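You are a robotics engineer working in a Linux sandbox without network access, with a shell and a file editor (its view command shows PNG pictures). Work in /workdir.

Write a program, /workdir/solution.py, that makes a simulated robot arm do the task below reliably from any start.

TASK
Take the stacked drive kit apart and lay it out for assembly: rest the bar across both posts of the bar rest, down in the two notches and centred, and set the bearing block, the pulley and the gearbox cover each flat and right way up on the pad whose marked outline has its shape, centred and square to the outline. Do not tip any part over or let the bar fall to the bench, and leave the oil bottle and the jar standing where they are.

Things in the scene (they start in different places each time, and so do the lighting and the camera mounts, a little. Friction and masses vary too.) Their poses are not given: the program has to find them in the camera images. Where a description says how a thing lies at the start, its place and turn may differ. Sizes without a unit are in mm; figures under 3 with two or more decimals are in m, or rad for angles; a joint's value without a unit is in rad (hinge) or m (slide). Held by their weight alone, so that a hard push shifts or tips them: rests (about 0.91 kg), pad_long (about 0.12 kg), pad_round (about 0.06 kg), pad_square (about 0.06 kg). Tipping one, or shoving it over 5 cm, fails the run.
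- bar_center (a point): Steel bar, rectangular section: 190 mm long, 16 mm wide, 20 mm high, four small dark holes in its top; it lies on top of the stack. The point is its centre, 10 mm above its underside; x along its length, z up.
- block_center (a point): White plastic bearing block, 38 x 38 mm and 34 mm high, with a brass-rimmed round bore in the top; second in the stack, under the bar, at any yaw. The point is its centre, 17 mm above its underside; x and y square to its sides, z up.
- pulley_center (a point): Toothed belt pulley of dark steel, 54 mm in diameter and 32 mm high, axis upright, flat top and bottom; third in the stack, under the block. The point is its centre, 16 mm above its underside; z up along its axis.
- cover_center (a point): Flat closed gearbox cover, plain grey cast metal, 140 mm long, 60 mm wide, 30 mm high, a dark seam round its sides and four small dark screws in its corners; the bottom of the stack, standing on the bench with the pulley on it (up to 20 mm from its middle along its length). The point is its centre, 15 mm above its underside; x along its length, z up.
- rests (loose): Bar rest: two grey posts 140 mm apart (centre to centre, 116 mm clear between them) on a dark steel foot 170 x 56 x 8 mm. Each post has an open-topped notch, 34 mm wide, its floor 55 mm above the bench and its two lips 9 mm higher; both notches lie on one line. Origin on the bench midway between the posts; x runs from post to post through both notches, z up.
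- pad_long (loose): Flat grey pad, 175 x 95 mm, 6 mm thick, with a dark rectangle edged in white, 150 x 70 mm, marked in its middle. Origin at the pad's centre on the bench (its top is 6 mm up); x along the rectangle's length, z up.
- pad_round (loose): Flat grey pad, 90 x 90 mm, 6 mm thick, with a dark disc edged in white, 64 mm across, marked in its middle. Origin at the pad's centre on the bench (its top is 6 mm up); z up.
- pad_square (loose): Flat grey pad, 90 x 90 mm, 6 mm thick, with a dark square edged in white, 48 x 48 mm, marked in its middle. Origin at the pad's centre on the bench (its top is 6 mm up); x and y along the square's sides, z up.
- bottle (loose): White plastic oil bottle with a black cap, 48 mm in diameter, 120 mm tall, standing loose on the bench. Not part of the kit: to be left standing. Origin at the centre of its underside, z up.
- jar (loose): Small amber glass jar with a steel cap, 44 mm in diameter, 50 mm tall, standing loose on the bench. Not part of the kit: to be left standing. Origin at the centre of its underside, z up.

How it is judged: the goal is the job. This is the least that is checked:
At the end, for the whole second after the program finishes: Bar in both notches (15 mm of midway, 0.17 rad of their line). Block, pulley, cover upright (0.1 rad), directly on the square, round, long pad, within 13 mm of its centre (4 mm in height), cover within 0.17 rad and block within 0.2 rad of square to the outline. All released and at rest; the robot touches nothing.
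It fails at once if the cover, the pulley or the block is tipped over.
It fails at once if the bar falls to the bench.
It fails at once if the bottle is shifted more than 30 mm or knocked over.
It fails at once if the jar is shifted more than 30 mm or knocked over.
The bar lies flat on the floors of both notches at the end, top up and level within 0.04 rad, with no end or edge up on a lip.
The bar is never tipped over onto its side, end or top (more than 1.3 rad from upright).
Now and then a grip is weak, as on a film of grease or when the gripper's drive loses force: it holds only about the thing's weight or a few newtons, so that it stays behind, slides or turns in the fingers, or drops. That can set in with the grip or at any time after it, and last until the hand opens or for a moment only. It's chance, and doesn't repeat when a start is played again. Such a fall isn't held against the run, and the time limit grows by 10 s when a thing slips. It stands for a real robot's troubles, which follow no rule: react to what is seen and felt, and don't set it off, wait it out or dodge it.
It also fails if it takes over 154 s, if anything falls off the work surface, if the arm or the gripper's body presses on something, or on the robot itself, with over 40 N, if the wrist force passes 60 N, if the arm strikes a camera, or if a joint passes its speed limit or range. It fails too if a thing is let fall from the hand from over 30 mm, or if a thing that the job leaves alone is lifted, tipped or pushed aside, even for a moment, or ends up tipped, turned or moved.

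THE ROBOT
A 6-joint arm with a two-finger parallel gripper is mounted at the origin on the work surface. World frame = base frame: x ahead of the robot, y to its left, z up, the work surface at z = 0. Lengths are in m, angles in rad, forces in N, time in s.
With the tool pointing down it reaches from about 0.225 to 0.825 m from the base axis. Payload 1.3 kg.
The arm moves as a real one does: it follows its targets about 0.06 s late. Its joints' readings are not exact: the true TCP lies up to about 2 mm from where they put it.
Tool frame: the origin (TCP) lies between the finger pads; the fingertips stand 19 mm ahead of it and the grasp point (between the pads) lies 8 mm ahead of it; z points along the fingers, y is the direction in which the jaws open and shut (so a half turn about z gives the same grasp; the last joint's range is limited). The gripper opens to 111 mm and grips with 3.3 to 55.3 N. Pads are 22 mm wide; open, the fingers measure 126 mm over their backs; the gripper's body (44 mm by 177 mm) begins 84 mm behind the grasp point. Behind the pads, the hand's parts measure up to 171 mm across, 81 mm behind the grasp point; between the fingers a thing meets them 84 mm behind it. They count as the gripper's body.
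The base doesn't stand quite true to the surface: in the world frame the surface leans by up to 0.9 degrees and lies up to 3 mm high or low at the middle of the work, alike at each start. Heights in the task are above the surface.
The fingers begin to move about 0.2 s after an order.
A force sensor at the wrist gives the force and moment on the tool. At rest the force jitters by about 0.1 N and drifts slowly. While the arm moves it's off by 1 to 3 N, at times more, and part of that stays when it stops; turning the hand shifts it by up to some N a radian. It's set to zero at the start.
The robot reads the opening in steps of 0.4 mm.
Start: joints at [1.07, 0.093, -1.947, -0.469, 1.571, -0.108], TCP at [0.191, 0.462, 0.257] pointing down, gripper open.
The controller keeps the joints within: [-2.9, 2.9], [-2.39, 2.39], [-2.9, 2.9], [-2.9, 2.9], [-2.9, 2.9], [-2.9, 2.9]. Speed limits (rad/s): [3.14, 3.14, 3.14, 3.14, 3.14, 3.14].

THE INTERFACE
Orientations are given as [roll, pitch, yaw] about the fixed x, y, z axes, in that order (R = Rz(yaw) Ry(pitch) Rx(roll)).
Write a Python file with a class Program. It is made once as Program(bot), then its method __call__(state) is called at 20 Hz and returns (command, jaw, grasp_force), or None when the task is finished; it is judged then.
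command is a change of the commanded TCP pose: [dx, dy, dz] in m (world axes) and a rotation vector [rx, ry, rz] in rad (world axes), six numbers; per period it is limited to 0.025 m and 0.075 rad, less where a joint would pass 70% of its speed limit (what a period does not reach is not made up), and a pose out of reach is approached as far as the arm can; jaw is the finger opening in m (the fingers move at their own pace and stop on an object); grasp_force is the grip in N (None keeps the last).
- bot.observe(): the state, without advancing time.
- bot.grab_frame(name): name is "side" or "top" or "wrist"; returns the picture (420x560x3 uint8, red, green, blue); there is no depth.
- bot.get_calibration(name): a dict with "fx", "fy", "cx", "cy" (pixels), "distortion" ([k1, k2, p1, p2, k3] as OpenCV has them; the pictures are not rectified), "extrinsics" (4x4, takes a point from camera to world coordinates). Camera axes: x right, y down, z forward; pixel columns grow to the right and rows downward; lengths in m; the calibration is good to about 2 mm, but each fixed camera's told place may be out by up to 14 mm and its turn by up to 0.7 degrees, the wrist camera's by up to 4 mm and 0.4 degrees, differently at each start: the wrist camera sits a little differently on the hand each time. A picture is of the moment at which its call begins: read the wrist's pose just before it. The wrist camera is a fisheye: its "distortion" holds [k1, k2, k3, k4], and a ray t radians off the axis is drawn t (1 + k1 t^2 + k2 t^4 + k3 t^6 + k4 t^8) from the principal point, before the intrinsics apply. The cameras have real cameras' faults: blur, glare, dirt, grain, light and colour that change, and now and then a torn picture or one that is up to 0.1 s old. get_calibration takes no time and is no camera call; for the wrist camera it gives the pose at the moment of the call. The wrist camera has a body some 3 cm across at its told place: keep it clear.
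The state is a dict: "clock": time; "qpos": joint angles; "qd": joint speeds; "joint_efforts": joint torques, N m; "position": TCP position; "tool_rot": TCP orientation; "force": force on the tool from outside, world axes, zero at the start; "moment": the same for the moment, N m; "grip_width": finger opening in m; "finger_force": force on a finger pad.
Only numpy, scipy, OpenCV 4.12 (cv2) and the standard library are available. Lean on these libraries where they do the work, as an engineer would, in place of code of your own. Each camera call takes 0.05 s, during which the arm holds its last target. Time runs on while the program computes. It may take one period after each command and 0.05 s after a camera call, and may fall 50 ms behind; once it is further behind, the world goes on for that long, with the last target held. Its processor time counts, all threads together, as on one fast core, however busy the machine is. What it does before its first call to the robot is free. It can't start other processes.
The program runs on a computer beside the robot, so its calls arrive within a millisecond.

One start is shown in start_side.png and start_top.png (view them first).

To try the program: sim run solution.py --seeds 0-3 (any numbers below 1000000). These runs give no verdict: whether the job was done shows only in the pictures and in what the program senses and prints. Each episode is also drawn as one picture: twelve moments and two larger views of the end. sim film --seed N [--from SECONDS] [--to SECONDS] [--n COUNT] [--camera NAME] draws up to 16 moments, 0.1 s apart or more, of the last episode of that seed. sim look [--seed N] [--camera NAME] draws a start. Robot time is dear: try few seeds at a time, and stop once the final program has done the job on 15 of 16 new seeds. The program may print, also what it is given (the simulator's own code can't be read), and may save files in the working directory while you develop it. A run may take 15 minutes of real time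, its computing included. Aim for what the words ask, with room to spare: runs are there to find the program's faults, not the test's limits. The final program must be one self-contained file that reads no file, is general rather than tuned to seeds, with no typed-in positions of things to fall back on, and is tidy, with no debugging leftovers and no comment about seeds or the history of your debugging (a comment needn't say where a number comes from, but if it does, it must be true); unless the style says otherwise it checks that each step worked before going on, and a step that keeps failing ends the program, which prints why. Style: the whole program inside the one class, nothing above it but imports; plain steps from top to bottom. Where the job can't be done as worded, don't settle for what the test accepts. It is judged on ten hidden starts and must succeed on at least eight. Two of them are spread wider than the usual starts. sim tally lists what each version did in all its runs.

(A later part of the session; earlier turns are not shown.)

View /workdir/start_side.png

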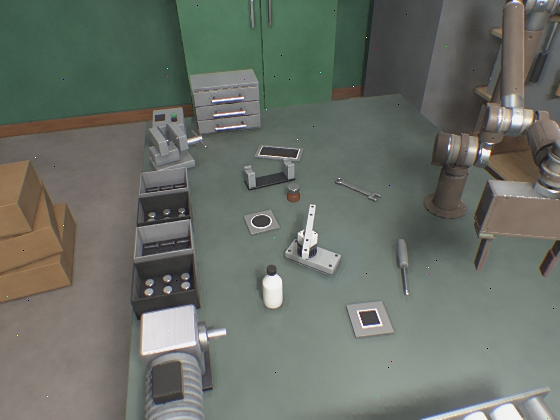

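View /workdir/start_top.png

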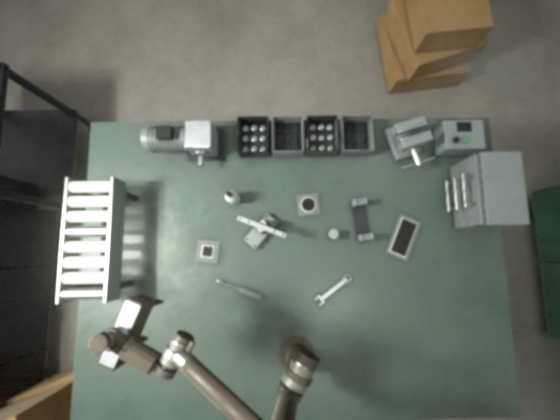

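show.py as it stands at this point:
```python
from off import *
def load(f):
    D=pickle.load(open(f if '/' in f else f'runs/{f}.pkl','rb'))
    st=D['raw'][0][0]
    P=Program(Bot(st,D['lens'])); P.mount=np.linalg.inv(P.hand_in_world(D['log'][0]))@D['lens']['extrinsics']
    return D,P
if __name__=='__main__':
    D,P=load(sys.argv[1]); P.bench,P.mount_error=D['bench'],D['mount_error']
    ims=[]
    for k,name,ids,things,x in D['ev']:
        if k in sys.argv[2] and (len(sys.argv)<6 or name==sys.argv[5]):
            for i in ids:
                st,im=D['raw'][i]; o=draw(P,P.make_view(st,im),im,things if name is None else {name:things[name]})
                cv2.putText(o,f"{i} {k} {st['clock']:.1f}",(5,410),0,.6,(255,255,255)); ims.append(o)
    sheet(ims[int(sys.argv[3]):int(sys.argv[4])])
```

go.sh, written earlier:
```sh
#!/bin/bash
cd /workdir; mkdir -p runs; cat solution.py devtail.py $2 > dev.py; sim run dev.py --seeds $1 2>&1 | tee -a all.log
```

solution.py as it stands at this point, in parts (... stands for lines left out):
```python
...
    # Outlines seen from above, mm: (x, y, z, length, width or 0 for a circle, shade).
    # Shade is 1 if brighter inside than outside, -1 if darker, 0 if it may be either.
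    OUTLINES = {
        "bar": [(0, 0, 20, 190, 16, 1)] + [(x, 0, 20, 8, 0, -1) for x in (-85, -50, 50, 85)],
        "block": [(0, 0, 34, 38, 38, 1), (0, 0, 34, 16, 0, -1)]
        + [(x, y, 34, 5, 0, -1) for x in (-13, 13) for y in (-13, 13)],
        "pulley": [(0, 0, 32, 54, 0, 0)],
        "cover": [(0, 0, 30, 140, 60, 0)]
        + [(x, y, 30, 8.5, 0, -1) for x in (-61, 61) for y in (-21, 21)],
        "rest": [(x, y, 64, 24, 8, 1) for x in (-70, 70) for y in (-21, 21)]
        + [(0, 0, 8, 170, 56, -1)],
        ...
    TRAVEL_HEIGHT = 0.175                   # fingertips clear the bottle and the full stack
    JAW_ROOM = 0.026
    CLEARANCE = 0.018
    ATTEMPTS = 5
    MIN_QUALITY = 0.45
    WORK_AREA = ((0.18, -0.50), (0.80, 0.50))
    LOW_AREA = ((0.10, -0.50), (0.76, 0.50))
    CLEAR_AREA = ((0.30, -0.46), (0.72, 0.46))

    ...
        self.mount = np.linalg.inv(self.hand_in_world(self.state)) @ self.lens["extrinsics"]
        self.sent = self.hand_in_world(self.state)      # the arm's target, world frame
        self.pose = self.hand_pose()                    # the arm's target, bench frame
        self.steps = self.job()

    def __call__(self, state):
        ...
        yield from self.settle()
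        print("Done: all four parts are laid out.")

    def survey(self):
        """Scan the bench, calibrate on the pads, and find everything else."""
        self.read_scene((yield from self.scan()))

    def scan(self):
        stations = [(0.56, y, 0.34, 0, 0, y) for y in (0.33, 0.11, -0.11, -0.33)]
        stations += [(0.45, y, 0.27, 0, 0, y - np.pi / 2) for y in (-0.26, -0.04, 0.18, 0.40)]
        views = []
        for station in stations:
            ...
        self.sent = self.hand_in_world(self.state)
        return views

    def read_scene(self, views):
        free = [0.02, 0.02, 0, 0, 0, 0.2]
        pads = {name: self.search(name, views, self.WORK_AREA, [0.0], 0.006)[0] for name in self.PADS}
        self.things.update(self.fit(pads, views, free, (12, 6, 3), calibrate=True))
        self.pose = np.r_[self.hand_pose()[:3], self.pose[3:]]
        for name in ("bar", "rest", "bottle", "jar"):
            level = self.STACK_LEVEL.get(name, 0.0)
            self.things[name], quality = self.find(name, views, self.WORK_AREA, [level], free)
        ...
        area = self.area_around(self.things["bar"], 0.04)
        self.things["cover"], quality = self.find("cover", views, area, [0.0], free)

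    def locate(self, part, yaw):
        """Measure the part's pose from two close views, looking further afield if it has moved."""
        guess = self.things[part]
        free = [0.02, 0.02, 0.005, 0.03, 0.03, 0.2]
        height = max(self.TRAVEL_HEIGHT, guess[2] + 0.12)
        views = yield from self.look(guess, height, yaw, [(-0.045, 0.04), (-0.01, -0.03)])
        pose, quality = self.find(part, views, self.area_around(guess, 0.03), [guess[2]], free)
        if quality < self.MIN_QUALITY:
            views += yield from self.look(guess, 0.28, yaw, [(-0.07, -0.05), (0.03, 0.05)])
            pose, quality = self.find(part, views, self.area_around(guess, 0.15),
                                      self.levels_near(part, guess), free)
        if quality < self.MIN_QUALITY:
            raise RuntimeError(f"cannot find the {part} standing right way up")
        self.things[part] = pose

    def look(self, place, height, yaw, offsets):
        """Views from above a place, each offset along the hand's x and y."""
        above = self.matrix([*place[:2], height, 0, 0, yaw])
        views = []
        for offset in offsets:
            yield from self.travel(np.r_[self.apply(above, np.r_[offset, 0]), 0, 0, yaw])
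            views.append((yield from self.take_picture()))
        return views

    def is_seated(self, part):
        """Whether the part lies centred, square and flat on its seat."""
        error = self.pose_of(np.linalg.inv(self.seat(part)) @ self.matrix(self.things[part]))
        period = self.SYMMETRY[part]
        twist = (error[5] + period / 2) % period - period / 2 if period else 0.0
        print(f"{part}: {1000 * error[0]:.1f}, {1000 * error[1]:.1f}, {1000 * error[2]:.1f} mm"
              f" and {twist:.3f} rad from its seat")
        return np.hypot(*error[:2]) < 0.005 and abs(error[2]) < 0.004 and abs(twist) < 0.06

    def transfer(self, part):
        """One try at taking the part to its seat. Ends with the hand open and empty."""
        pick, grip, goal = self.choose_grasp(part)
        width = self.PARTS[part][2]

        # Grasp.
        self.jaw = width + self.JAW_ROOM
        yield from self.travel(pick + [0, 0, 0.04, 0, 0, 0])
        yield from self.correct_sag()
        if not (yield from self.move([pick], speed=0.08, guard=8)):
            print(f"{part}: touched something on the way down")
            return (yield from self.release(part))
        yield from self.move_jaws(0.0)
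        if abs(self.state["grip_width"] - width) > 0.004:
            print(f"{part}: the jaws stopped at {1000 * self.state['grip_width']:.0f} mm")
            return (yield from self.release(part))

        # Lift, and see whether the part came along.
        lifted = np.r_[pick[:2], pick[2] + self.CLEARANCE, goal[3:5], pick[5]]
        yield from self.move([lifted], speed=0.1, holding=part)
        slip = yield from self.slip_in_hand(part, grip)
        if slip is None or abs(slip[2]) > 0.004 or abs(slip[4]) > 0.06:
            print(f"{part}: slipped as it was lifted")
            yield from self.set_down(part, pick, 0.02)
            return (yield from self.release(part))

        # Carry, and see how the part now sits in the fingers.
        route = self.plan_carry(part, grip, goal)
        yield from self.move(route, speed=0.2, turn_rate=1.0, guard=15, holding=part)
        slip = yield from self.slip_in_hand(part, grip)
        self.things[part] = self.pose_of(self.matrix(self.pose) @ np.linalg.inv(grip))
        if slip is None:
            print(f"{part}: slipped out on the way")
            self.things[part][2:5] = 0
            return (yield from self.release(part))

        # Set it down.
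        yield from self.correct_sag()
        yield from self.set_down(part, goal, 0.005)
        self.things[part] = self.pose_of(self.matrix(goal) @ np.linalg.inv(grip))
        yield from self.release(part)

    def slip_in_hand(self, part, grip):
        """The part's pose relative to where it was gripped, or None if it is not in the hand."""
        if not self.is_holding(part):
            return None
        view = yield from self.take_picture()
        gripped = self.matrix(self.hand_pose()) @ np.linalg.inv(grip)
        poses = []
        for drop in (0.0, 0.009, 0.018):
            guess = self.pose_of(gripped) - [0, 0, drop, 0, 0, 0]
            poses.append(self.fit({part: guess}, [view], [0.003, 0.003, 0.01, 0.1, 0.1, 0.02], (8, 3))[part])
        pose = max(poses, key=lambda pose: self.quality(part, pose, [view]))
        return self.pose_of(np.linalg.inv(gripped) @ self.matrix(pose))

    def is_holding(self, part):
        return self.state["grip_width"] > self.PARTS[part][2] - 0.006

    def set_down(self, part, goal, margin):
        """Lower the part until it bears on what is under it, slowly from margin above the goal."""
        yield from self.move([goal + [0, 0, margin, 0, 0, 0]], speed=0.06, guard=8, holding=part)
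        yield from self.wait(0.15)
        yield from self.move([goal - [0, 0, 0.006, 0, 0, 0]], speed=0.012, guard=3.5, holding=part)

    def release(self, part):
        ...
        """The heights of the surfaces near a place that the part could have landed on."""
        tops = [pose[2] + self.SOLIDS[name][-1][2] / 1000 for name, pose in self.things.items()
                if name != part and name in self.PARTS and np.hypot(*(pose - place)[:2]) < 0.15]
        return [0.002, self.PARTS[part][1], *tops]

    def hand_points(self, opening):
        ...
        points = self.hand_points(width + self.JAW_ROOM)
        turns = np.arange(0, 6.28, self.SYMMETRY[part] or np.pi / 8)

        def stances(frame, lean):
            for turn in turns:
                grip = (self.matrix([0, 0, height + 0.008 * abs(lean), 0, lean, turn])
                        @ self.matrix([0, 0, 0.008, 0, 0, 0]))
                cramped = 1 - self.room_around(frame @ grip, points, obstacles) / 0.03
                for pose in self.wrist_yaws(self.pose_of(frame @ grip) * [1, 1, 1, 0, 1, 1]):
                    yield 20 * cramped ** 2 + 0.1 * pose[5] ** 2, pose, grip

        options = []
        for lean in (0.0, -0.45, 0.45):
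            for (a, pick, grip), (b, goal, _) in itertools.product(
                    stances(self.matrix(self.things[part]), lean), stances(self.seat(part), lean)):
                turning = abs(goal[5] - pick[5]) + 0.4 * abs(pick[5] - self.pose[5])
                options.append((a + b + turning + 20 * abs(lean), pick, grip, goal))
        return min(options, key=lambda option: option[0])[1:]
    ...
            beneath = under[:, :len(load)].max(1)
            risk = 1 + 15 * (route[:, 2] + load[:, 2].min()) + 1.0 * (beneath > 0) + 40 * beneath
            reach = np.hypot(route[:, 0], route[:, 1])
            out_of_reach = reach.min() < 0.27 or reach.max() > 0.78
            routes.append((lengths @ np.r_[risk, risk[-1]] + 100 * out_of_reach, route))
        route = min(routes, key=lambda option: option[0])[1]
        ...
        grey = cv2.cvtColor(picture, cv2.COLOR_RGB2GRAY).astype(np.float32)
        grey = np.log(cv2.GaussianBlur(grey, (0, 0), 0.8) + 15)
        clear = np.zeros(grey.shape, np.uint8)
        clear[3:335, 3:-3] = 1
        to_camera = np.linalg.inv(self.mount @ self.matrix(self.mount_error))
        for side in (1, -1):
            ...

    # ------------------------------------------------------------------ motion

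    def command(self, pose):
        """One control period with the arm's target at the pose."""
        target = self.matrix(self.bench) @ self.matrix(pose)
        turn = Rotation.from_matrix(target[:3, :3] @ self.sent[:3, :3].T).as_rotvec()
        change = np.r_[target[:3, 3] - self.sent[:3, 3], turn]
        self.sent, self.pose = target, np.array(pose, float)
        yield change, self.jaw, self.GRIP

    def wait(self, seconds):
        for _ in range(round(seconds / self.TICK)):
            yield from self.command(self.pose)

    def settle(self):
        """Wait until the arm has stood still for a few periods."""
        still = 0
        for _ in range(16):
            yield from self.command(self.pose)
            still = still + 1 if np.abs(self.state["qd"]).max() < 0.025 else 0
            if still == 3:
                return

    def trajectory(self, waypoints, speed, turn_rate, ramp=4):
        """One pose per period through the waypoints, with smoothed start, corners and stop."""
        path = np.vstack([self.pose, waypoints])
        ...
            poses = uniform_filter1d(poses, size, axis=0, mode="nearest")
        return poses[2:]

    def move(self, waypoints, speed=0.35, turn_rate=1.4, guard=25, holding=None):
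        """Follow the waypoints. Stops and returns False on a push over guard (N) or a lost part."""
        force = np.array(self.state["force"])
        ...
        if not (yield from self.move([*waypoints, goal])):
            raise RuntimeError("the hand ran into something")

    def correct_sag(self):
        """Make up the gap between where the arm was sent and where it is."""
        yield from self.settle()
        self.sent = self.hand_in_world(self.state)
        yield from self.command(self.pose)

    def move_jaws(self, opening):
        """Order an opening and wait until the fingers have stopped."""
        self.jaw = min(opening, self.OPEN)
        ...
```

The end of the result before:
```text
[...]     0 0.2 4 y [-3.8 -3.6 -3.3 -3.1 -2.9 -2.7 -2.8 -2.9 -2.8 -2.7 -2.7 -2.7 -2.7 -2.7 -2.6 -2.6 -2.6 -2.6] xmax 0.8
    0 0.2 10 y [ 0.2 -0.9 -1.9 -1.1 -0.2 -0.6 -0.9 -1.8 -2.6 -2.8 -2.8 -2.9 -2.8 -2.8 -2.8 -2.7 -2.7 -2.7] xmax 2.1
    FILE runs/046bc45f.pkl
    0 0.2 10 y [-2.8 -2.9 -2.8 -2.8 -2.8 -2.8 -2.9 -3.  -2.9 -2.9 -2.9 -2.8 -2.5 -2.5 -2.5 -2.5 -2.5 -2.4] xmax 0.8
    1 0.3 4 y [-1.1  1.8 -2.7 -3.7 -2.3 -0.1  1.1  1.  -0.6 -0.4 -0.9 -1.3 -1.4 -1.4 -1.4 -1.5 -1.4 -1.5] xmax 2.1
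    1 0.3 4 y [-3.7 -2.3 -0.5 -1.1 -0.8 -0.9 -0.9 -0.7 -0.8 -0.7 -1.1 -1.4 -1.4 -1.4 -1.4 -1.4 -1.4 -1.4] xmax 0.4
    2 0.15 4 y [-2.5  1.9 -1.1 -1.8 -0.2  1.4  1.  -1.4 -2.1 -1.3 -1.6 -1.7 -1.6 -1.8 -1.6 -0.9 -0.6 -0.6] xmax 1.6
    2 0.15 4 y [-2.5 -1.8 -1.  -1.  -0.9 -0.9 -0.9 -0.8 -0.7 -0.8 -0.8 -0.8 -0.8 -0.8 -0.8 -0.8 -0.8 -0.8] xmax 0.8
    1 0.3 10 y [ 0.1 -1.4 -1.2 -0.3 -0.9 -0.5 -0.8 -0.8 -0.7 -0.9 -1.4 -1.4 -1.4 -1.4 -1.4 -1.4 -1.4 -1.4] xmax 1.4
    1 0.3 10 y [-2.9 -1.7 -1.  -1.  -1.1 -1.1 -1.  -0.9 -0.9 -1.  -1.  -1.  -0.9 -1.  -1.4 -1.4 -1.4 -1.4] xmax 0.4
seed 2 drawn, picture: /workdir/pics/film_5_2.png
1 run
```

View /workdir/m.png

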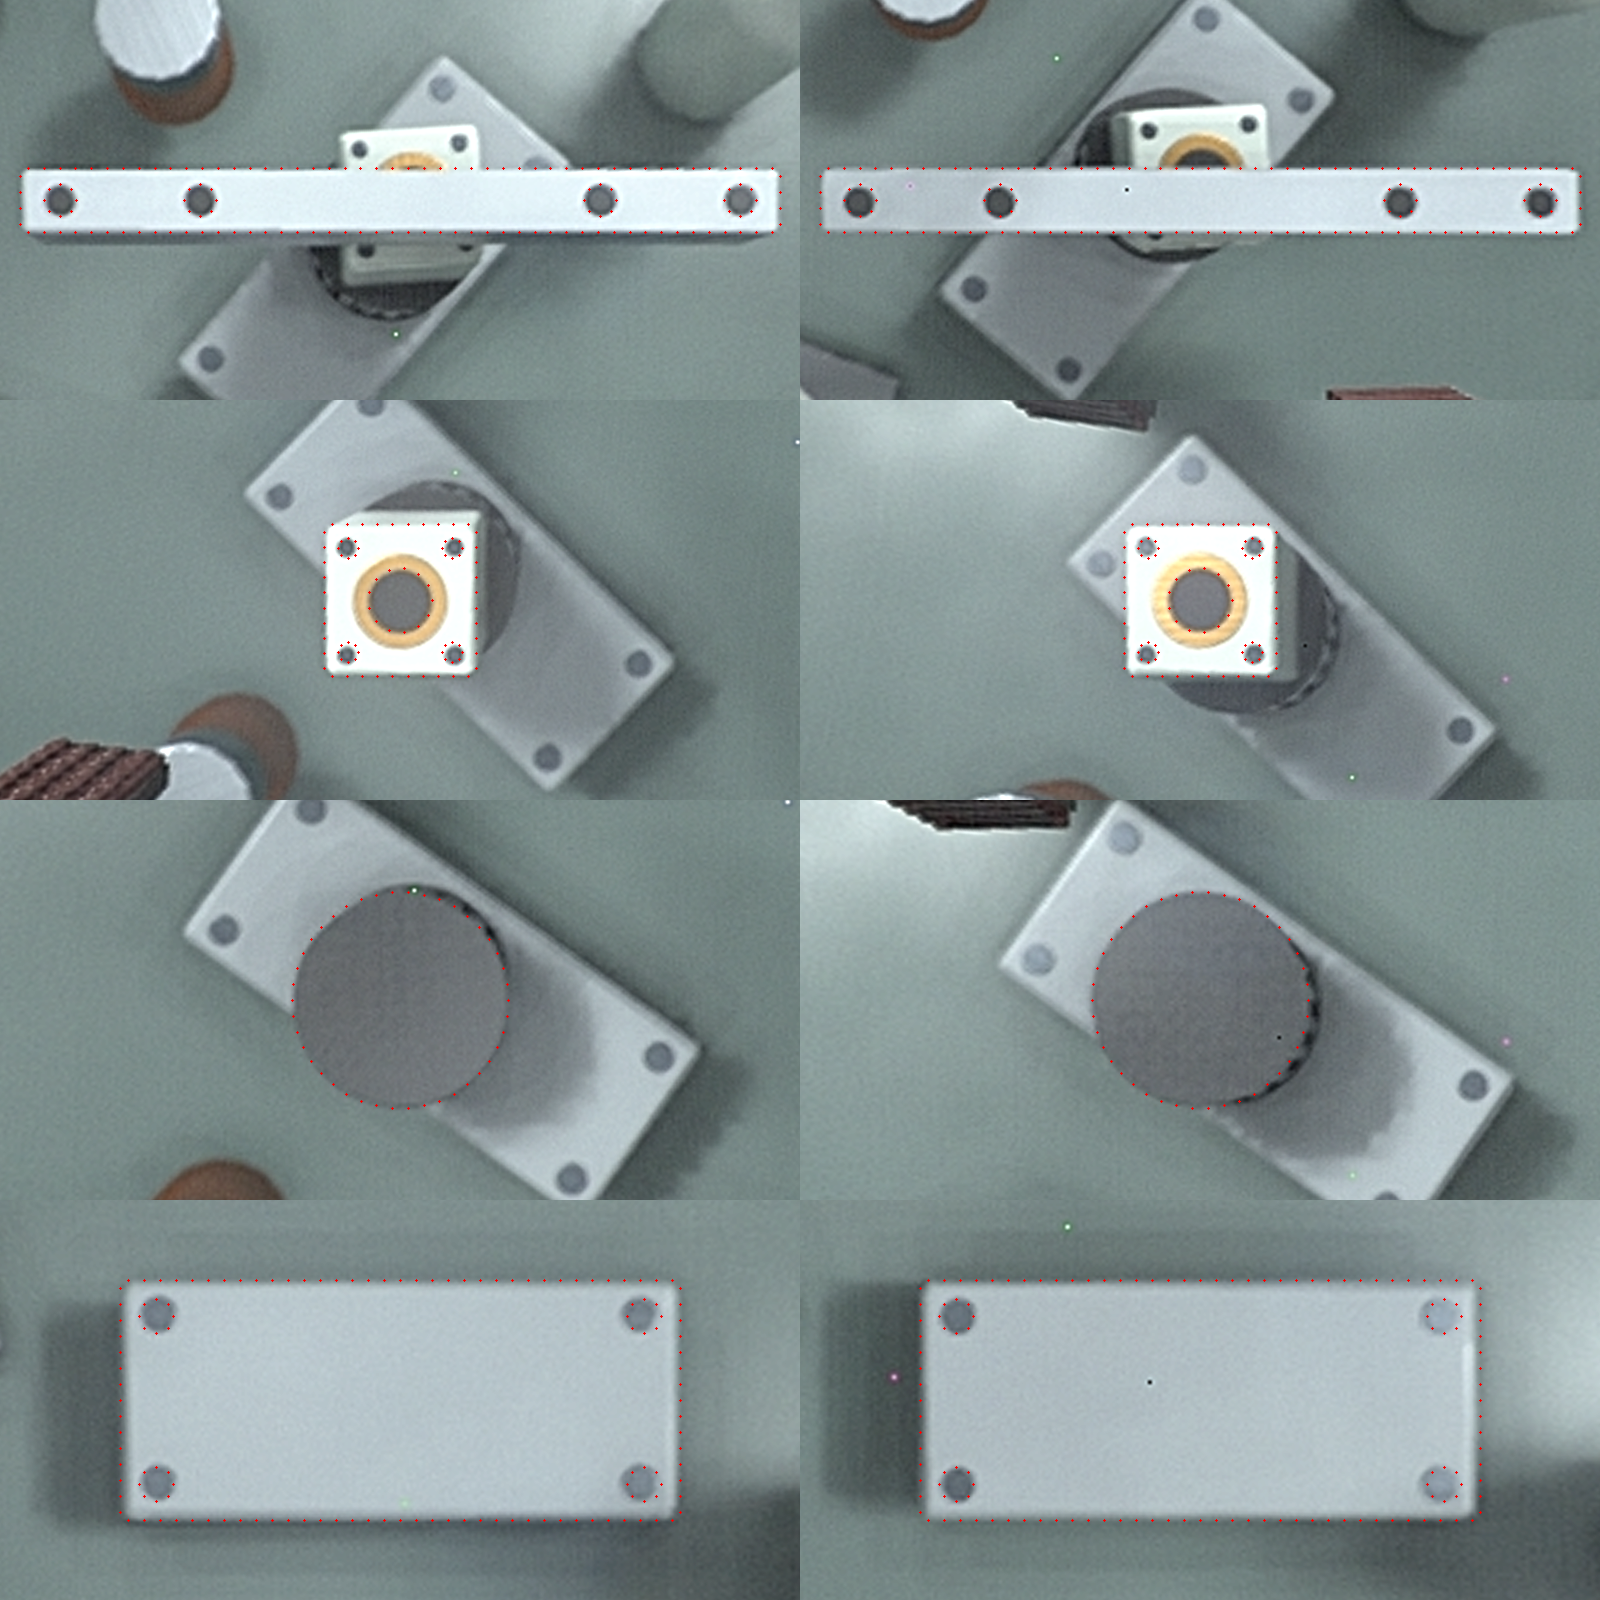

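```bash
cd /workdir; python3 -c "
from show import *
D,P=load('02c69fec')
q=np.array([l['qpos'] for l in D['log']]); p=np.array([l['position'] for l in D['log']])
r=p[:,0]*np.cos(q[:,0])+p[:,1]*np.sin(q[:,0])
a=q[:,1]-q[:,2]
A=np.c_[np.sin(q[:,1]),np.cos(q[:,1]),np.sin(a),np.cos(a),np.ones(len(a))]
m=abs(a+q[:,3]-np.pi/2)<.004
for y in (r,p[:,2]):
  c=np.linalg.lstsq(A[m],y[m],rcond=None); print(c[0],np.sqrt(c[1]/m.sum()))
"
cat > edit2.py <<'E'
s=open('solution.py').read()
def rep(a,b,n=1):
    global s
    assert s.count(a)>=1,a
    s=s.replace(a,b)
def block(a,b,new):
    global s
    i=s.index(a); j=s.index(b,i) if b else len(s)
    s=s[:i]+new+s[j:]
rep("(0, 0, 20, 190, 16, 1)","(0, 0, 20, 189, 15.5, 1)")
rep("(0, 0, 34, 38, 38, 1)","(0, 0, 34, 37.5, 37.5, 1)")
rep("for x in (-13, 13) for y in (-13, 13)","for x in (-13.5, 13.5) for y in (-13.5, 13.5)")
rep("(0, 0, 30, 140, 60, 0)","(0, 0, 30, 138, 58.5, 0)")
rep("for x in (-61, 61)","for x in (-60.5, 60.5)")
rep("clear[3:335","clear[3:340")
rep("""        self.steps = self.job()""","""        self.trim = np.zeros(6)
        self.steps = self.job()""")
block("    def survey(self):","    def read_scene",'''    def survey(self):
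        """Scan the bench, calibrate on the pads, and find everything else."""
        stations = [(0.56, y, 0.34, 0, 0, y) for y in (0.33, 0.11, -0.11, -0.33)]
        stations += [(0.45, y, 0.27, 0, 0, y - np.pi / 2) for y in (-0.26, -0.04, 0.18, 0.40)]
        self.read_scene((yield from self.photograph(np.array(stations))))

''')
block("    def locate(self","    def is_seated",'''    def locate(self, part, yaw):
        """Measure the part's pose from two close views, looking further afield if it has moved."""
        guess = self.things[part]
        free = [0.02, 0.02, 0.005, 0.03, 0.03, 0.2]
        levels = self.levels_near(part, guess)
        height = max(self.TRAVEL_HEIGHT, guess[2] + 0.12)
        views = yield from self.look(guess, height, yaw, [(-0.045, 0.04), (-0.01, -0.03)])
        pose, quality = self.find(part, views, self.area_around(guess, 0.03), [guess[2]], free)
        if quality < self.MIN_QUALITY:
            views += yield from self.look(guess, 0.28, yaw, [(-0.07, -0.05), (0.03, 0.05)])
            pose, quality = self.find(part, views, self.area_around(guess, 0.15), levels, free)
        if quality < self.MIN_QUALITY:
            raise RuntimeError(f"cannot find the {part} standing right way up")

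        level = min(levels, key=lambda level: abs(level - pose[2]))
        if abs(level - pose[2]) < 0.005 and np.hypot(*pose[3:5]) < 0.07:
            pose[2:5] = level, 0, 0
            pose = self.fit({part: pose}, views, self.FLAT, (3,))[part]
        self.things[part] = pose
        for name in ("rest", *self.PADS):
            if np.hypot(*(self.things[name] - pose)[:2]) < 0.09:
                self.things.update(self.fit({name: self.things[name]}, views, self.FLAT, (8, 3)))

    def look(self, place, height, yaw, offsets):
        """Views from above a place, each offset along the hand's x and y."""
        above = self.matrix([*place[:2], height, 0, 0, yaw])
        stations = np.array([[*self.apply(above, np.r_[offset, 0]), 0, 0, yaw] for offset in offsets])
        reach = np.hypot(stations[:, :1], stations[:, 1:2])
        stations[:, :2] *= reach.clip(*self.REACH) / reach
        return (yield from self.photograph(stations))

    def photograph(self, stations):
        """A view from each station. A steady gap between the arm and its target is taken up."""
        views, gaps = [], []
        for station in stations:
            yield from self.travel(station)
            views.append((yield from self.take_picture()))
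            gaps.append(self.pose_of(np.linalg.inv(self.sent) @ views[-1]["hand"]))
        return views

''')
rep("""            gaps.append(self.pose_of(np.linalg.inv(self.sent) @ views[-1]["hand"]))
        return views
""","""            hand = views[-1]["hand"]
            turn = Rotation.from_matrix(hand[:3, :3] @ self.sent[:3, :3].T)
            gaps.append(np.r_[hand[:3, 3] - self.sent[:3, 3], turn.as_rotvec()])
        gap = np.mean(gaps, axis=0)
        if np.linalg.norm(gap[:3]) > 0.007:
            self.sent[:3, 3] += gap[:3]
            self.sent[:3, :3] = Rotation.from_rotvec(gap[3:]).as_matrix() @ self.sent[:3, :3]
        return views
""")
rep("return np.hypot(*error[:2]) < 0.005 and abs(error[2]) < 0.004 and abs(twist) < 0.06","return np.hypot(*error[:2]) < 0.006 and abs(error[2]) < 0.004 and abs(twist) < 0.07")
block("    def transfer(self","    def is_holding",'''    def transfer(self, part):
        """One try at taking the part to its seat. Ends with the hand open and empty."""
        pick, grip, goal = self.choose_grasp(part)
        width = self.PARTS[part][2]

        # Grasp.
        self.jaw = width + self.JAW_ROOM
        yield from self.travel(pick + [0, 0, 0.04, 0, 0, 0])
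        if not (yield from self.move([pick], speed=0.06, guard=8)):
            print(f"{part}: touched something on the way down")
            return (yield from self.release(part))
        yield from self.move_jaws(0.0)
        if abs(self.state["grip_width"] - width) > 0.004:
            print(f"{part}: the jaws stopped at {1000 * self.state['grip_width']:.0f} mm")
            return (yield from self.release(part))
        gripped = yield from self.pose_in_hand(part, np.linalg.inv(grip), [0.0])

        # Lift, and see whether the part came along.
        lifted = np.r_[pick[:2], pick[2] + self.CLEARANCE, goal[3:5], pick[5]]
        yield from self.move([lifted], speed=0.08, holding=part)
        slip = yield from self.slip_in_hand(part, gripped)
        if slip is None or slip.any():
            print(f"{part}: slipped as it was lifted")
            yield from self.set_down(part, pick, 0.02)
            return (yield from self.release(part))

        # Carry, and see how the part now sits in the fingers.
        route = self.plan_carry(part, grip, goal)
        yield from self.move(route, speed=0.2, turn_rate=1.0, guard=15, holding=part)
        slip = yield from self.slip_in_hand(part, gripped)
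        self.things[part] = self.pose_of(self.matrix(self.pose) @ np.linalg.inv(grip))
        if slip is None:
            print(f"{part}: slipped out on the way")
            self.things[part][2:5] = 0
            return (yield from self.release(part))

        # Set it down.
        yield from self.set_down(part, goal, 0.005)
        self.things[part] = self.pose_of(self.matrix(goal) @ np.linalg.inv(grip))
        yield from self.release(part)

    def pose_in_hand(self, part, expected, drops):
        """The held part's frame in the hand frame, fitted from each drop below the expected one."""
        view = yield from self.take_picture()
        hand = self.matrix(self.hand_pose())
        guesses = [self.pose_of(hand @ expected) - [0, 0, drop, 0, 0, 0] for drop in drops]
        poses = [self.fit({part: guess}, [view], [0.001, 0.001, 0.004, 0, 0.03, 0.005], (8, 3))[part]
                 for guess in guesses]
        pose = max(poses, key=lambda pose: self.quality(part, pose, [view]))
        return np.linalg.inv(hand) @ self.matrix(pose)

    def slip_in_hand(self, part, gripped):
        """How the part has moved since it was gripped: zeros if not at all, None if it is gone."""
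        if not self.is_holding(part):
            return None
        now = yield from self.pose_in_hand(part, gripped, [0.0, 0.009, 0.018])
        slip = self.pose_of(np.linalg.inv(gripped) @ now)
        self.raw_slip = slip
        return slip * (abs(slip[2]) > 0.004 or abs(slip[4]) > 0.06)

''')
rep("speed=0.012, guard=3.5","speed=0.015, guard=3.5")
rep("return [0.002, self.PARTS[part][1], *tops]","return [0.0, self.PARTS[part][1], *tops]")
rep("""        def stances(frame, lean):
            for turn in turns:
                grip = (self.matrix([0, 0, height + 0.008 * abs(lean), 0, lean, turn])
                        @ self.matrix([0, 0, 0.008, 0, 0, 0]))
                cramped = 1 - self.room_around(frame @ grip, points, obstacles) / 0.03
                for pose in self.wrist_yaws(self.pose_of(frame @ grip) * [1, 1, 1, 0, 1, 1]):
                    yield 20 * cramped ** 2 + 0.1 * pose[5] ** 2, pose, grip

        options = []
        for lean in (0.0, -0.45, 0.45):
            for (a, pick, grip), (b, goal, _) in itertools.product(
                    stances(self.matrix(self.things[part]), lean), stances(self.seat(part), lean)):
""","""        def stances(frame, grip):
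            for turn in turns:
                hand = frame @ self.matrix([0, 0, 0, 0, 0, turn]) @ grip
                cramped = 1 - self.room_around(hand, points, obstacles) / 0.03
                for pose in self.wrist_yaws(self.pose_of(hand) * [1, 1, 1, 0, 1, 1]):
                    yield 20 * cramped ** 2 + 0.1 * pose[5] ** 2, pose

        options = []
        for lean in (0.0, -0.45, 0.45):
            grip = (self.matrix([0, 0, height + 0.008 * abs(lean), 0, lean, 0])
                    @ self.matrix([0, 0, 0.008, 0, 0, 0]))
            for (a, pick), (b, goal) in itertools.product(
                    stances(self.matrix(self.things[part]), grip), stances(self.seat(part), grip)):
""")
rep("out_of_reach = reach.min() < 0.27 or reach.max() > 0.78","out_of_reach = reach.min() < self.REACH[0] or reach.max() > self.REACH[1]")
rep("    ATTEMPTS = 5\n","    ATTEMPTS = 5\n    REACH = (0.27, 0.77)\n    FLAT = (0.02, 0.02, 0, 0, 0, 0.2)\n")
block("    def command(self","    def wait",'''    def command(self, pose):
        """One control period with the arm's target at the pose.

        On the way straight up or down, a sideways trim works against the joints' friction.
        """
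        error = np.zeros(6)
        if pose[2] < self.TRAVEL_HEIGHT - 0.01 and np.allclose(pose[:2], self.pose[:2], atol=1e-4):
            error[:2] = (self.pose - self.hand_pose())[:2].clip(-0.004, 0.004)
        self.trim += 0.2 * (1.5 * error - self.trim)
        target = self.matrix(self.bench) @ self.matrix(pose + self.trim)
        turn = Rotation.from_matrix(target[:3, :3] @ self.sent[:3, :3].T).as_rotvec()
        change = np.r_[target[:3, 3] - self.sent[:3, 3], turn]
        self.sent, self.pose = target, np.array(pose, float)
        yield change, self.jaw, self.GRIP

''')
block("    def trajectory(self","    def move(self",'''    def trajectory(self, waypoints, speed, turn_rate):
        """One pose per period through the waypoints, with smoothed start, corners and stop."""
        path = np.vstack([self.pose, waypoints])
        steps = np.diff(path, axis=0)
        durations = np.maximum(np.linalg.norm(steps[:, :3], axis=1) / speed,
                               np.linalg.norm(steps[:, 3:], axis=1) / turn_rate)
        times = np.r_[0, np.cumsum(durations + 1e-6)]
        ramp = int(speed / 0.09)
        ticks = np.arange(-ramp - 2, times[-1] / self.TICK + ramp + 3) * self.TICK
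        progress = uniform_filter1d(ticks.clip(0, times[-1]), 2 * ramp + 1, mode="nearest")
        poses = np.transpose([np.interp(progress, times, column) for column in path.T])
        return uniform_filter1d(poses, 5, axis=0, mode="nearest")[1:]

''')
block("    def correct_sag","    def move_jaws","")
rep("        self.pose = np.r_[self.hand_pose()[:3], self.pose[3:]]\n","")
open('solution.py','w').write(s)
s=open('devtail.py').read()
block("    def slip_in_hand","    def set_down",'''    def pose_in_hand(s,part,expected,drops):
        s.tag='slip'; r=yield from super().pose_in_hand(part,expected,drops)
        s.note('inhand',part,(s.pose_of(np.linalg.inv(expected)@r)*1000).round(1),'w %.4f ff %.1f'%(s.state['grip_width'],s.state['finger_force']),s.state['force'].round(1))
        s.ev.append(('hand',part,[len(s.raw)-1],dict(s.things,**{part:s.pose_of(s.matrix(s.hand_pose())@r)}),(expected,drops)))
        s.tag=''; return r
    def locate(s,part,*a):
        b=dict(s.things); r=yield from super().locate(part,*a)
        for n in b:
            if n!=part and (b[n]!=s.things[n]).any(): s.note('refit',n,((s.things[n]-b[n])[[0,1,5]]*1000).round(1))
        return r
''')
open('devtail.py','w').write(s)
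E
python3 edit2.py; ./go.sh 2-5
```

```text
[ 0.41   -0.0015  0.3368  0.0015  0.1612] [0.0004]
[-0.0006  0.4092 -0.0005  0.3386  0.004 ] [0.0003]
seed 2: ran (93.36 s, 5.01 s of it while the program computed)
  peaks (forces smoothed over 0.04 s; joint_speed as a share of its limit): {'wrist_N': 6.46, 'joint_speed': 0.49}
  printed:
    [13.2] read_scene
    [13.2] bench [-0.0004  0.0086 -0.0024] mount [-0.0016 -0.0022 -0.0008  0.0021  0.0033 -0.0161] {'long p': 0.81, 'square': 0.82, 'round ': 0.83, 'bar': 0.79, 'rest': 0.53, 'bottle': 0.62, 'jar': 0.87, 'block': 0.26, 'pulley': 0.72, 'cover': 0.88}
    [22.7] find bar [ 0.6823 -0.1739  0.0958  0.0065 -0.0011  0.2575] 0.82
    [25.3] inhand bar [-1.7  1.8  2.   0.1 -3.1  7.7] w 0.0158 ff 50.0 [0.3 0.3 1.3]
    FILE runs/048718a9.pkl
    [26.3] inhand bar [  0.3  -0.3  -2.4   0.1 -22.5   3.7] w 0.0158 ff 50.0 [-0.6 -0.7 -2.8]
    [30.0] inhand bar [-0.1 -0.3  0.   0.1 -4.4  5.3] w 0.0158 ff 50.0 [-1.1 -0.9 -2.7]
    [31.2] down bar [ 0.0005 -0.0012 -0.0004] [-1.   0.1  2.3]
    [34.9] find bar [ 0.3198 -0.304   0.0554 -0.0048  0.0064  2.9683] 0.82
    [34.9] refit rest [-1.3 -0.2  0.6]
    bar: -0.8, 0.3, 0.0 mm and 0.012 rad from its seat
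    [38.6] find block [ 0.6813 -0.1729  0.0618 -0.0039 -0.0203  1.2518] 0.85
    [41.3] inhand block [ 0.2  0.2  0.2  0.  -3.6  2.4] w 0.0378 ff 49.7 [-0.8 -0.7 -0.7]
    [42.4] inhand block [ 0.2  0.   0.2  0.  -3.3  2.4] w 0.0378 ff 49.7 [-0.6 -0.5 -1.4]
    [45.5] inhand block [0.1 0.  0.1 0.  0.1 2.4] w 0.0378 ff 49.7 [-0.8 -0.4 -2.1]
    [46.8] down block [ 0.0003 -0.0002 -0.0009] [-2.8 -0.6  3.8]
    [50.6] find block [ 0.5764  0.2265  0.0069  0.0031 -0.0181  1.1624] 0.85
    [50.6] refit square pad [ 0.3 -0.2 -0.5]
    block: 1.3, -0.5, 0.0 mm and 0.008 rad from its seat
    [54.3] find pulley [ 0.6812 -0.1746  0.0295 -0.001   0.0508 -0.0135] 0.73
    [56.9] inhand pulley [-0.3  0.6 -0.  -0.  -3.5 -0.1] w 0.0537 ff 8.0 [-0.4 -0.7 -0.7]
    [57.9] inhand pulley [ -0.5   0.5 -17.3   0.  -13.1  -0.2] w 0.0537 ff 8.0 [-0.8 -0.3  0.3]
    pulley: slipped as it was lifted
    [60.3] down pulley [ 0.0002 -0.0013 -0.004 ] [-1.3 -1.1 -0.3]
    [63.8] find pulley [ 0.6829 -0.1601  0.0302  0.0009  0.0512  0.0067] 0.71
    pulley: -53.8, -374.9, 24.0 mm and 0.000 rad from its seat
    [66.4] inhand pulley [-0.3  0.6 -0.1  0.  -7.5 -0.1] w 0.0533 ff 50.0 [-0.5 -0.6 -0.5]
    [67.7] inhand pulley [-0.1  0.1  0.2 -0.   9.8 -0. ] w 0.0533 ff 50.0 [ 0.8  3.4 -4.2]
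    [70.3] inhand pulley [-0.2 -0.  -0.4  0.   4.5  0. ] w 0.0533 ff 50.0 [-1.   0.3 -3.4]
    [71.7] down pulley [ 0.0026  0.0002 -0.0005] [-1.5 -0.4  2.8]
    [75.4] find pulley [0.4552 0.1471 0.0042 0.0029 0.0409 0.0017] 0.81
    [75.4] refit round pad [  2.6   6.7 -15.8]
    pulley: 1.3, -0.4, 0.0 mm and 0.000 rad from its seat
    [78.9] find cover [ 0.6875 -0.1668  0.0001  0.0088  0.0026  2.1938] 0.78
    [81.5] inhand cover [-0.2  1.1  0.2  0.   8.   0.7] w 0.0598 ff 49.9 [-1.1 -0.5 -1. ]
    [82.8] inhand cover [-0.1  0.  -0.2  0.  -0.2  0.5] w 0.0598 ff 49.9 [-1.2  0.4 -4.6]
    [86.4] inhand cover [ 0.1  0.9  2.2 -0.   1.  -1.9] w 0.0598 ff 49.9 [ 0.1 -0.1 -4.1]
    [87.7] down cover [ 0.0005 -0.0008 -0.0002] [-2.  -0.3 -0.4]
    [91.8] find cover [0.6529 0.0479 0.0057 0.0185 0.0099 2.698 ] 0.86
    [91.8] refit long pad [ 0.1 -0.3  0.5]
    cover: -0.5, -1.2, 0.0 mm and -0.002 rad from its seat
    Done: all four parts are laid out.
seed 3: ran (75.11 s, 4.51 s of it while the program computed)
  peaks (forces smoothed over 0.04 s; joint_speed as a share of its limit): {'wrist_N': 5.72, 'joint_speed': 0.51}
  printed:
    [13.2] read_scene
    [13.2] bench [ 0.0006  0.0109 -0.0015] mount [-0.0018  0.0009  0.001   0.0045  0.0088 -0.0118] {'long p': 0.92, 'square': 0.93, 'round ': 0.92, 'bar': 0.83, 'rest': 0.51, 'bottle': 0.6, 'jar': 0.9, 'block': 0.25, 'pulley': 0.79, 'cover': 0.83}
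    [20.2] find bar [ 0.4108  0.1212  0.096  -0.0017 -0.0004  1.4774] 0.86
    [22.6] inhand bar [-1.1  1.2  0.9  0.  23.4  1.7] w 0.0158 ff 49.9 [ 0.  -0.7 -1.2]
    [23.5] inhand bar [-0.3  0.   0.9  0.  14.3 -0.7] w 0.0158 ff 49.9 [-0.2 -0.5 -2.6]
    FILE runs/03cd23b7.pkl
    [27.0] inhand bar [  0.3   0.4   1.8  -0.  -19.2   2.7] w 0.0158 ff 49.9 [ 0.3 -0.8 -2.6]
    [28.2] down bar [ 0.0006 -0.001   0.0001] [-1.4 -0.6  1.1]
    [32.5] find bar [0.6609 0.0153 0.0563 0.008  0.0047 3.0268] 0.86
    [32.5] refit rest [ 0.3 -0.  -1.9]
    bar: -0.4, 0.1, 0.0 mm and 0.007 rad from its seat
    [35.3] find block [ 0.4132  0.1198  0.061   0.0087 -0.0075  0.3605] 0.82
    [37.9] inhand block [  0.1   0.3  -0.7   0.  -23.6   0.5] w 0.0378 ff 49.8 [ 0.2 -0.5 -0.7]
    [38.7] inhand block [ 0.3  0.1  0.3  0.  -5.9  0.3] w 0.0378 ff 49.8 [ 0.2 -0.6 -2. ]
    [41.8] inhand block [ 0.1  0.  -0.1 -0.  -3.1 -0.4] w 0.0378 ff 49.8 [ 0.  -0.8 -2.4]
    [43.0] down block [ 0.0009 -0.0014  0.0005] [-1.   0.3  1.1]
    [47.1] find block [ 0.5413 -0.198   0.0085  0.0128 -0.003   0.0105] 0.79
    [47.1] refit square pad [-0.2 -0.1 -0.3]
    block: 2.1, -0.7, 0.0 mm and -0.012 rad from its seat
    [50.2] find pulley [ 0.411   0.1176  0.0286 -0.0255  0.0428 -0.003 ] 0.83
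    [52.8] inhand pulley [ 0.8  0.6  0.7  0.  28.4  0.4] w 0.0533 ff 50.0 [ 0.  -0.8 -0.5]
    [53.7] inhand pulley [ 0.2 -0.1  0.7  0.  -0.1 -0. ] w 0.0533 ff 50.0 [ 0.1 -0.5 -3.5]
    [55.5] inhand pulley [-0.7  0.1 -1.7  0.   5.9  0.1] w 0.0533 ff 50.0 [-0.2 -0.3 -3.8]
    [56.7] down pulley [-0.0002 -0.0004 -0.0003] [-1.2 -0.5  0.3]
    [60.7] find pulley [ 0.5962  0.2055  0.0046 -0.0191  0.0327  0.0083] 0.82
    [60.7] refit round pad [ 0.2 -0.1  1.1]
    pulley: 1.0, -0.3, 0.0 mm and 0.000 rad from its seat
    [63.5] find cover [0.4048 0.1348 0.0001 0.0243 0.0116 2.0325] 0.88
    [66.1] inhand cover [0.5 1.2 0.8 0.  3.9 1.5] w 0.0598 ff 49.9 [-0.1 -0.6 -1.2]
    [67.0] inhand cover [-0.1 -0.1 -0.8  0.  -9.4  1.9] w 0.0598 ff 49.9 [-0.2 -0.5 -4.4]
    [68.9] inhand cover [ 0.2  0.6  1.3 -0.  -3.6 -3. ] w 0.0598 ff 49.9 [ 0.3 -0.3 -4.5]
    [70.1] down cover [ 0.0003 -0.0006 -0.0008] [-0.7 -0.7 -0.4]
    [73.6] find cover [0.4539 0.3532 0.0063 0.0249 0.0276 2.8094] 0.87
    [73.6] refit long pad [ 0.2 -0.3  2.8]
    cover: -0.9, -1.6, 0.0 mm and 0.001 rad from its seat
    Done: all four parts are laid out.
seed 4: ran (87.05 s, 4.1 s of it while the program computed)
  peaks (forces smoothed over 0.04 s; joint_speed as a share of its limit): {'wrist_N': 6.28, 'joint_speed': 0.46}
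  printed:
    [13.2] read_scene
    [13.2] bench [-0.0024  0.0112 -0.0048] mount [-0.0016  0.0021 -0.0022  0.004   0.007  -0.009 ] {'long p': 0.87, 'square': 0.87, 'round ': 0.86, 'bar': 0.81, 'rest': 0.61, 'bottle': 0.42, 'jar': 0.9, 'block': 0.36, 'pulley': 0.68, 'cover': 0.83}
    [21.2] find bar [ 0.4187 -0.2409  0.0964  0.0238 -0.0035  2.8588] 0.82
    [23.6] inhand bar [-0.8  1.3  0.9  0.  12.   4.5] w 0.0158 ff 49.9 [0.8 0.3 0.1]
    [24.5] inhand bar [-0.2  0.2  0.8  0.   7.9 -2. ] w 0.0158 ff 49.9 [-0.2  1.4 -3.4]
    FILE runs/046bc7b2.pkl
    [29.4] inhand bar [  0.3  -0.3   0.5  -0.  -15.3   5. ] w 0.0158 ff 49.9 [-0.2  1.  -3.3]
    [30.8] down bar [ 0.0045 -0.0024 -0.0013] [0.1 0.8 0.8]
    [34.6] find bar [ 0.497   0.3708  0.0546 -0.0295  0.0062  0.0772] 0.88
    [34.6] refit rest [-0.6  1.3 -2.2]
    bar: 1.2, -0.1, 0.0 mm and 0.009 rad from its seat
    [38.5] find block [ 0.4159 -0.2409  0.0626  0.0003  0.0162  0.1619] 0.84
    [41.0] inhand block [ 0.1  0.7  1.   0.  -6.4  2.5] w 0.0378 ff 3.9 [ 0.1  0.7 -0.4]
    [41.7] inhand block [ -0.6   0.2 -10.7   0.  -20.6   2.4] w 0.0378 ff 50.0 [-0.   1.  -1.7]
    block: slipped as it was lifted
    [43.0] down block [ 0.0009 -0.0013  0.0122] [-1.7  1.9  4.4]
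    [46.3] find block [ 0.4153 -0.242   0.0631  0.0033  0.0162  0.1659] 0.85
    block: -170.8, 56.9, 56.0 mm and 0.190 rad from its seat
    [48.7] inhand block [ 0.1  0.5  0.7  0.  -8.6  2. ] w 0.0378 ff 49.9 [ 0.3  0.8 -0.8]
    [49.5] inhand block [ 0.2  0.   0.3  0.  -3.2  2.2] w 0.0378 ff 49.9 [ 0.7  0.5 -1.3]
    [51.2] inhand block [0.  0.  0.3 0.  2.7 0. ] w 0.0378 ff 49.9 [ 0.7  1.2 -2. ]
    [52.3] down block [-0.0007  0.0006 -0.0005] [-4.8  3.5  7.5]
    [56.1] find block [ 0.5851 -0.3021  0.0084 -0.0025  0.0093 -0.0138] 0.78
    [56.1] refit square pad [-0.3 -0.1 -0.2]
    block: 0.4, 1.2, 0.0 mm and 0.009 rad from its seat
    [58.9] find pulley [ 0.4186 -0.2427  0.0298 -0.0251 -0.0166  0.0067] 0.76
    [61.4] inhand pulley [-0.5  0.4  0.2  0.  -8.3 -0.1] w 0.0533 ff 50.0 [-0.1  0.7 -0.9]
    [62.5] inhand pulley [-0.1 -0.   0.1  0.   2.5  0. ] w 0.0533 ff 49.9 [ 0.2  1.  -2.8]
    [64.5] inhand pulley [-0.1  0.1 -0.9  0.  -7.5 -0.1] w 0.0533 ff 49.9 [ 0.4  0.9 -2.9]
    [65.7] down pulley [ 0.0007 -0.0003 -0.0008] [-2.3  1.1  3.9]
    [69.8] find pulley [ 0.4731 -0.0508  0.0073 -0.0164  0.0365 -0.0024] 0.83
    [69.8] refit round pad [ 0.1  0.2 -0.3]
    pulley: 1.5, -0.9, 0.0 mm and 0.000 rad from its seat
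    [73.3] find cover [ 0.4177 -0.2366  0.0003 -0.0042  0.002   1.4567] 0.88
    [75.9] inhand cover [ 0.2  1.3  1.9 -0.   6.1 -1.3] w 0.0598 ff 49.8 [ 0.9  1.1 -0.5]
    [76.9] inhand cover [ 0.1  0.1 -0.7 -0.  -5.9 -1.3] w 0.0598 ff 49.8 [ 1.4  1.4 -4.4]
    [80.2] inhand cover [ 0.6  1.   2.1 -0.   1.9 -3.1] w 0.0598 ff 49.8 [ 0.2  1.3 -3.9]
    [81.5] down cover [-0.0004 -0.0001 -0.0012] [-3.   2.4  1.3]
    [85.5] find cover [ 0.6478  0.0387  0.0054 -0.031   0.0137  2.8188] 0.84
    [85.5] refit long pad [-0.1 -0.4  0.4]
    cover: -0.1, -1.3, 0.0 mm and 0.000 rad from its seat
    Done: all four parts are laid out.
seed 5: ran (102.51 s, 4.46 s of it while the program computed)
  peaks (forces smoothed over 0.04 s; joint_speed as a share of its limit): {'wrist_N': 27.69, 'joint_speed': 0.58}
  printed:
    [13.2] read_scene
    [13.2] bench [-0.0015  0.012  -0.0041] mount [-0.0023  0.0039 -0.0008  0.0027  0.0061 -0.0163] {'long p': 0.87, 'square': 0.92, 'round ': 0.61, 'bar': 0.9, 'rest': 0.52, 'bottle': 0.74, 'jar': 0.93, 'block': 0.32, 'pulley': 0.75, 'cover': 0.87}
    [21.1] find bar [0.6038 0.1421 0.0954 0.0052 0.0048 0.7872] 0.86
    [23.6] inhand bar [-2.   1.6  0.4  0.1 -7.2  5.8] w 0.0158 ff 50.0 [ 0.1  0.4 -0.1]
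    [24.7] inhand bar [  0.2  -0.3  -2.2   0.1 -21.1   3.5] w 0.0158 ff 50.0 [ 0.3 -0.2 -2.9]
    FILE runs/02a8eb2e.pkl
    [27.1] inhand bar [-0.4 -0.6  1.4  0.1 16.3  5.5] w 0.0158 ff 50.0 [ 1.3 -0.8 -2.6]
    [28.3] down bar [ 0.0008 -0.0004  0.0001] [ 0.4 -0.9  1.5]
    [31.8] find bar [ 0.4427  0.1042  0.0556  0.014  -0.0024  2.8914] 0.89
    [31.8] refit rest [-1.   0.6  1.4]
    bar: -0.3, -0.4, 0.0 mm and 0.009 rad from its seat
    [34.2] find block [ 0.6036  0.1466  0.0615 -0.017  -0.0199  1.3439] 0.89
    [37.2] inhand block [  0.    0.4   0.2   0.  -14.3   1.5] w 0.0378 ff 49.9 [ 1.  -1.  -0.3]
    [38.5] inhand block [ 0.2  0.   0.1  0.  -5.9  1.2] w 0.0378 ff 49.9 [ 0.9 -1.  -2.2]
    [41.7] inhand block [ 0.  -0.  -0.  -0.   0.2 -0.4] w 0.0378 ff 49.9 [ 0.8 -0.6 -1.8]
    [42.9] down block [ 0.0021 -0.0011  0.0011] [ 0.3 -0.4  2.6]
    [47.3] find block [ 0.5245 -0.1923  0.0071 -0.017  -0.0109  1.2549] 0.88
    [47.3] refit square pad [-0.2  0.1  2. ]
    [47.3] refit round pad [-0.  -0.   2.3]
    block: 0.3, -1.7, 0.0 mm and 0.002 rad from its seat
    [50.5] find pulley [ 0.6027  0.1436  0.0284 -0.0216  0.016   0.0084] 0.78
    [53.0] inhand pulley [ -0.8   0.4   0.1   0.  -22.7  -0.2] w 0.0533 ff 50.0 [ 0.9 -1.4  0.7]
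    [54.4] inhand pulley [-0.1 -0.1  0.6  0.   7.3  0.1] w 0.0533 ff 50.0 [ 1.  -0.6 -3.1]
    [57.5] inhand pulley [-0.   0.   0.8  0.  16.5  0.2] w 0.0533 ff 50.0 [-0.5 -0.5 15.8]
    [58.2] down pulley [ 0.0146 -0.0073  0.0349] [-5.2  1.3 28.7]
    [62.5] find pulley [ 0.5343 -0.1976  0.0291  0.0014  0.0367  0.0328] 0.6
    [62.5] refit square pad [-0.2  0.  -1.5]
    [62.5] refit round pad [-0.1 -0.  -0.9]
    pulley: -1.1, -13.3, 23.1 mm and 0.000 rad from its seat
    [65.0] inhand pulley [ 0.   0.1  6.8  0.  15.7  0.2] w 0.0533 ff 50.0 [ 0.3 -0.8 -0.3]
    [65.8] inhand pulley [ 0.4  0.2  4.9  0.  13.7  0.1] w 0.0533 ff 50.0 [ 0.6 -0.8 -3.2]
    pulley: slipped as it was lifted
    [67.8] down pulley [ 0.0007 -0.0009 -0.0004] [-0.2 -0.4  0.6]
    [72.1] find pulley [ 0.5367 -0.1991  0.0389 -0.0345  0.0413 -0.0069] 0.77
    [72.1] refit square pad [-0.  -0.  -1.9]
    [72.1] refit round pad [ 0.  -0.1 -1.5]
    pulley: -0.9, -16.7, 34.0 mm and 0.000 rad from its seat
    [74.6] inhand pulley [-0.   0.4  1.   0.   6.   0.1] w 0.0533 ff 50.0 [ 0.6 -0.6 -0.8]
    [75.5] inhand pulley [-0.1 -0.1  0.3  0.   8.5  0.1] w 0.0533 ff 50.0 [ 0.8 -0.2 -3.8]
    [76.5] inhand pulley [-0.1 -0.   0.3  0.   8.4  0.1] w 0.0533 ff 50.0 [ 1.7 -0.4 10.4]
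    [77.3] down pulley [ 0.0077 -0.0026  0.0333] [-4.6  1.9 23.2]
    [81.7] find pulley [ 0.5286 -0.1941  0.0315 -0.0088  0.0471 -0.0054] 0.67
    [81.7] refit square pad [ 0.1 -0.   3.3]
    [81.7] refit round pad [0.  0.1 1.6]
    pulley: 0.5, -6.7, 25.5 mm and 0.000 rad from its seat
    [84.2] inhand pulley [-0.1  0.5  7.6  0.  31.9  0.6] w 0.0533 ff 50.0 [ 1.  -1.  -0.9]
    [85.5] inhand pulley [ 0.1 -0.1  1.1  0.   6.2  0.1] w 0.0533 ff 50.0 [ 1.  -0.7 -3.8]
    [86.5] inhand pulley [-0.3 -0.3  0.4  0.  -8.2 -0.1] w 0.0533 ff 50.0 [0.5 0.3 6.6]
    [87.2] down pulley [ 0.0043 -0.0018  0.0248] [-3.2  1.1 18.2]
    [91.5] find pulley [ 0.5261 -0.1938  0.0328 -0.0129  0.0405 -0.0754] 0.7
    [91.5] refit square pad [ 0.  -0.   0.8]
    [91.5] refit round pad [ 0.  -0.1  1.6]
    pulley: 0.1, -4.3, 26.8 mm and 0.000 rad from its seat
    [94.1] inhand pulley [ 0.3  0.5  7.1  0.  29.9  0.5] w 0.0533 ff 50.0 [ 1.3 -1.4 -0.2]
    [95.1] inhand pulley [ 0.   0.   0.7 -0.   2.7  0. ] w 0.0533 ff 50.0 [ 0.8 -0.6 -3.9]
    [96.3] inhand pulley [ 0.2  0.   0.9  0.  10.8  0.2] w 0.0533 ff 50.0 [ 0.3 -0.4  8.5]
    [97.1] down pulley [ 0.0063 -0.0034  0.0265] [-4.   1.8 21.9]
    [101.0] find pulley [ 0.5274 -0.1941  0.0284 -0.0038  0.0413  0.0399] 0.61
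    [101.0] refit square pad [-0.  -0.  -0.7]
    [101.0] refit round pad [-0.   0.1 -1. ]
    pulley: 0.1, -5.6, 22.4 mm and 0.000 rad from its seat
    Stopped at 101.0 s: the pulley is not on its seat after 5 tries
seed 2 drawn, picture: /workdir/pics/film_9_2.png
seed 3 drawn, picture: /workdir/pics/film_9_3.png
seed 4 drawn, picture: /workdir/pics/film_9_4.png
seed 5 drawn, picture: /workdir/pics/film_9_5.png
4 run
```

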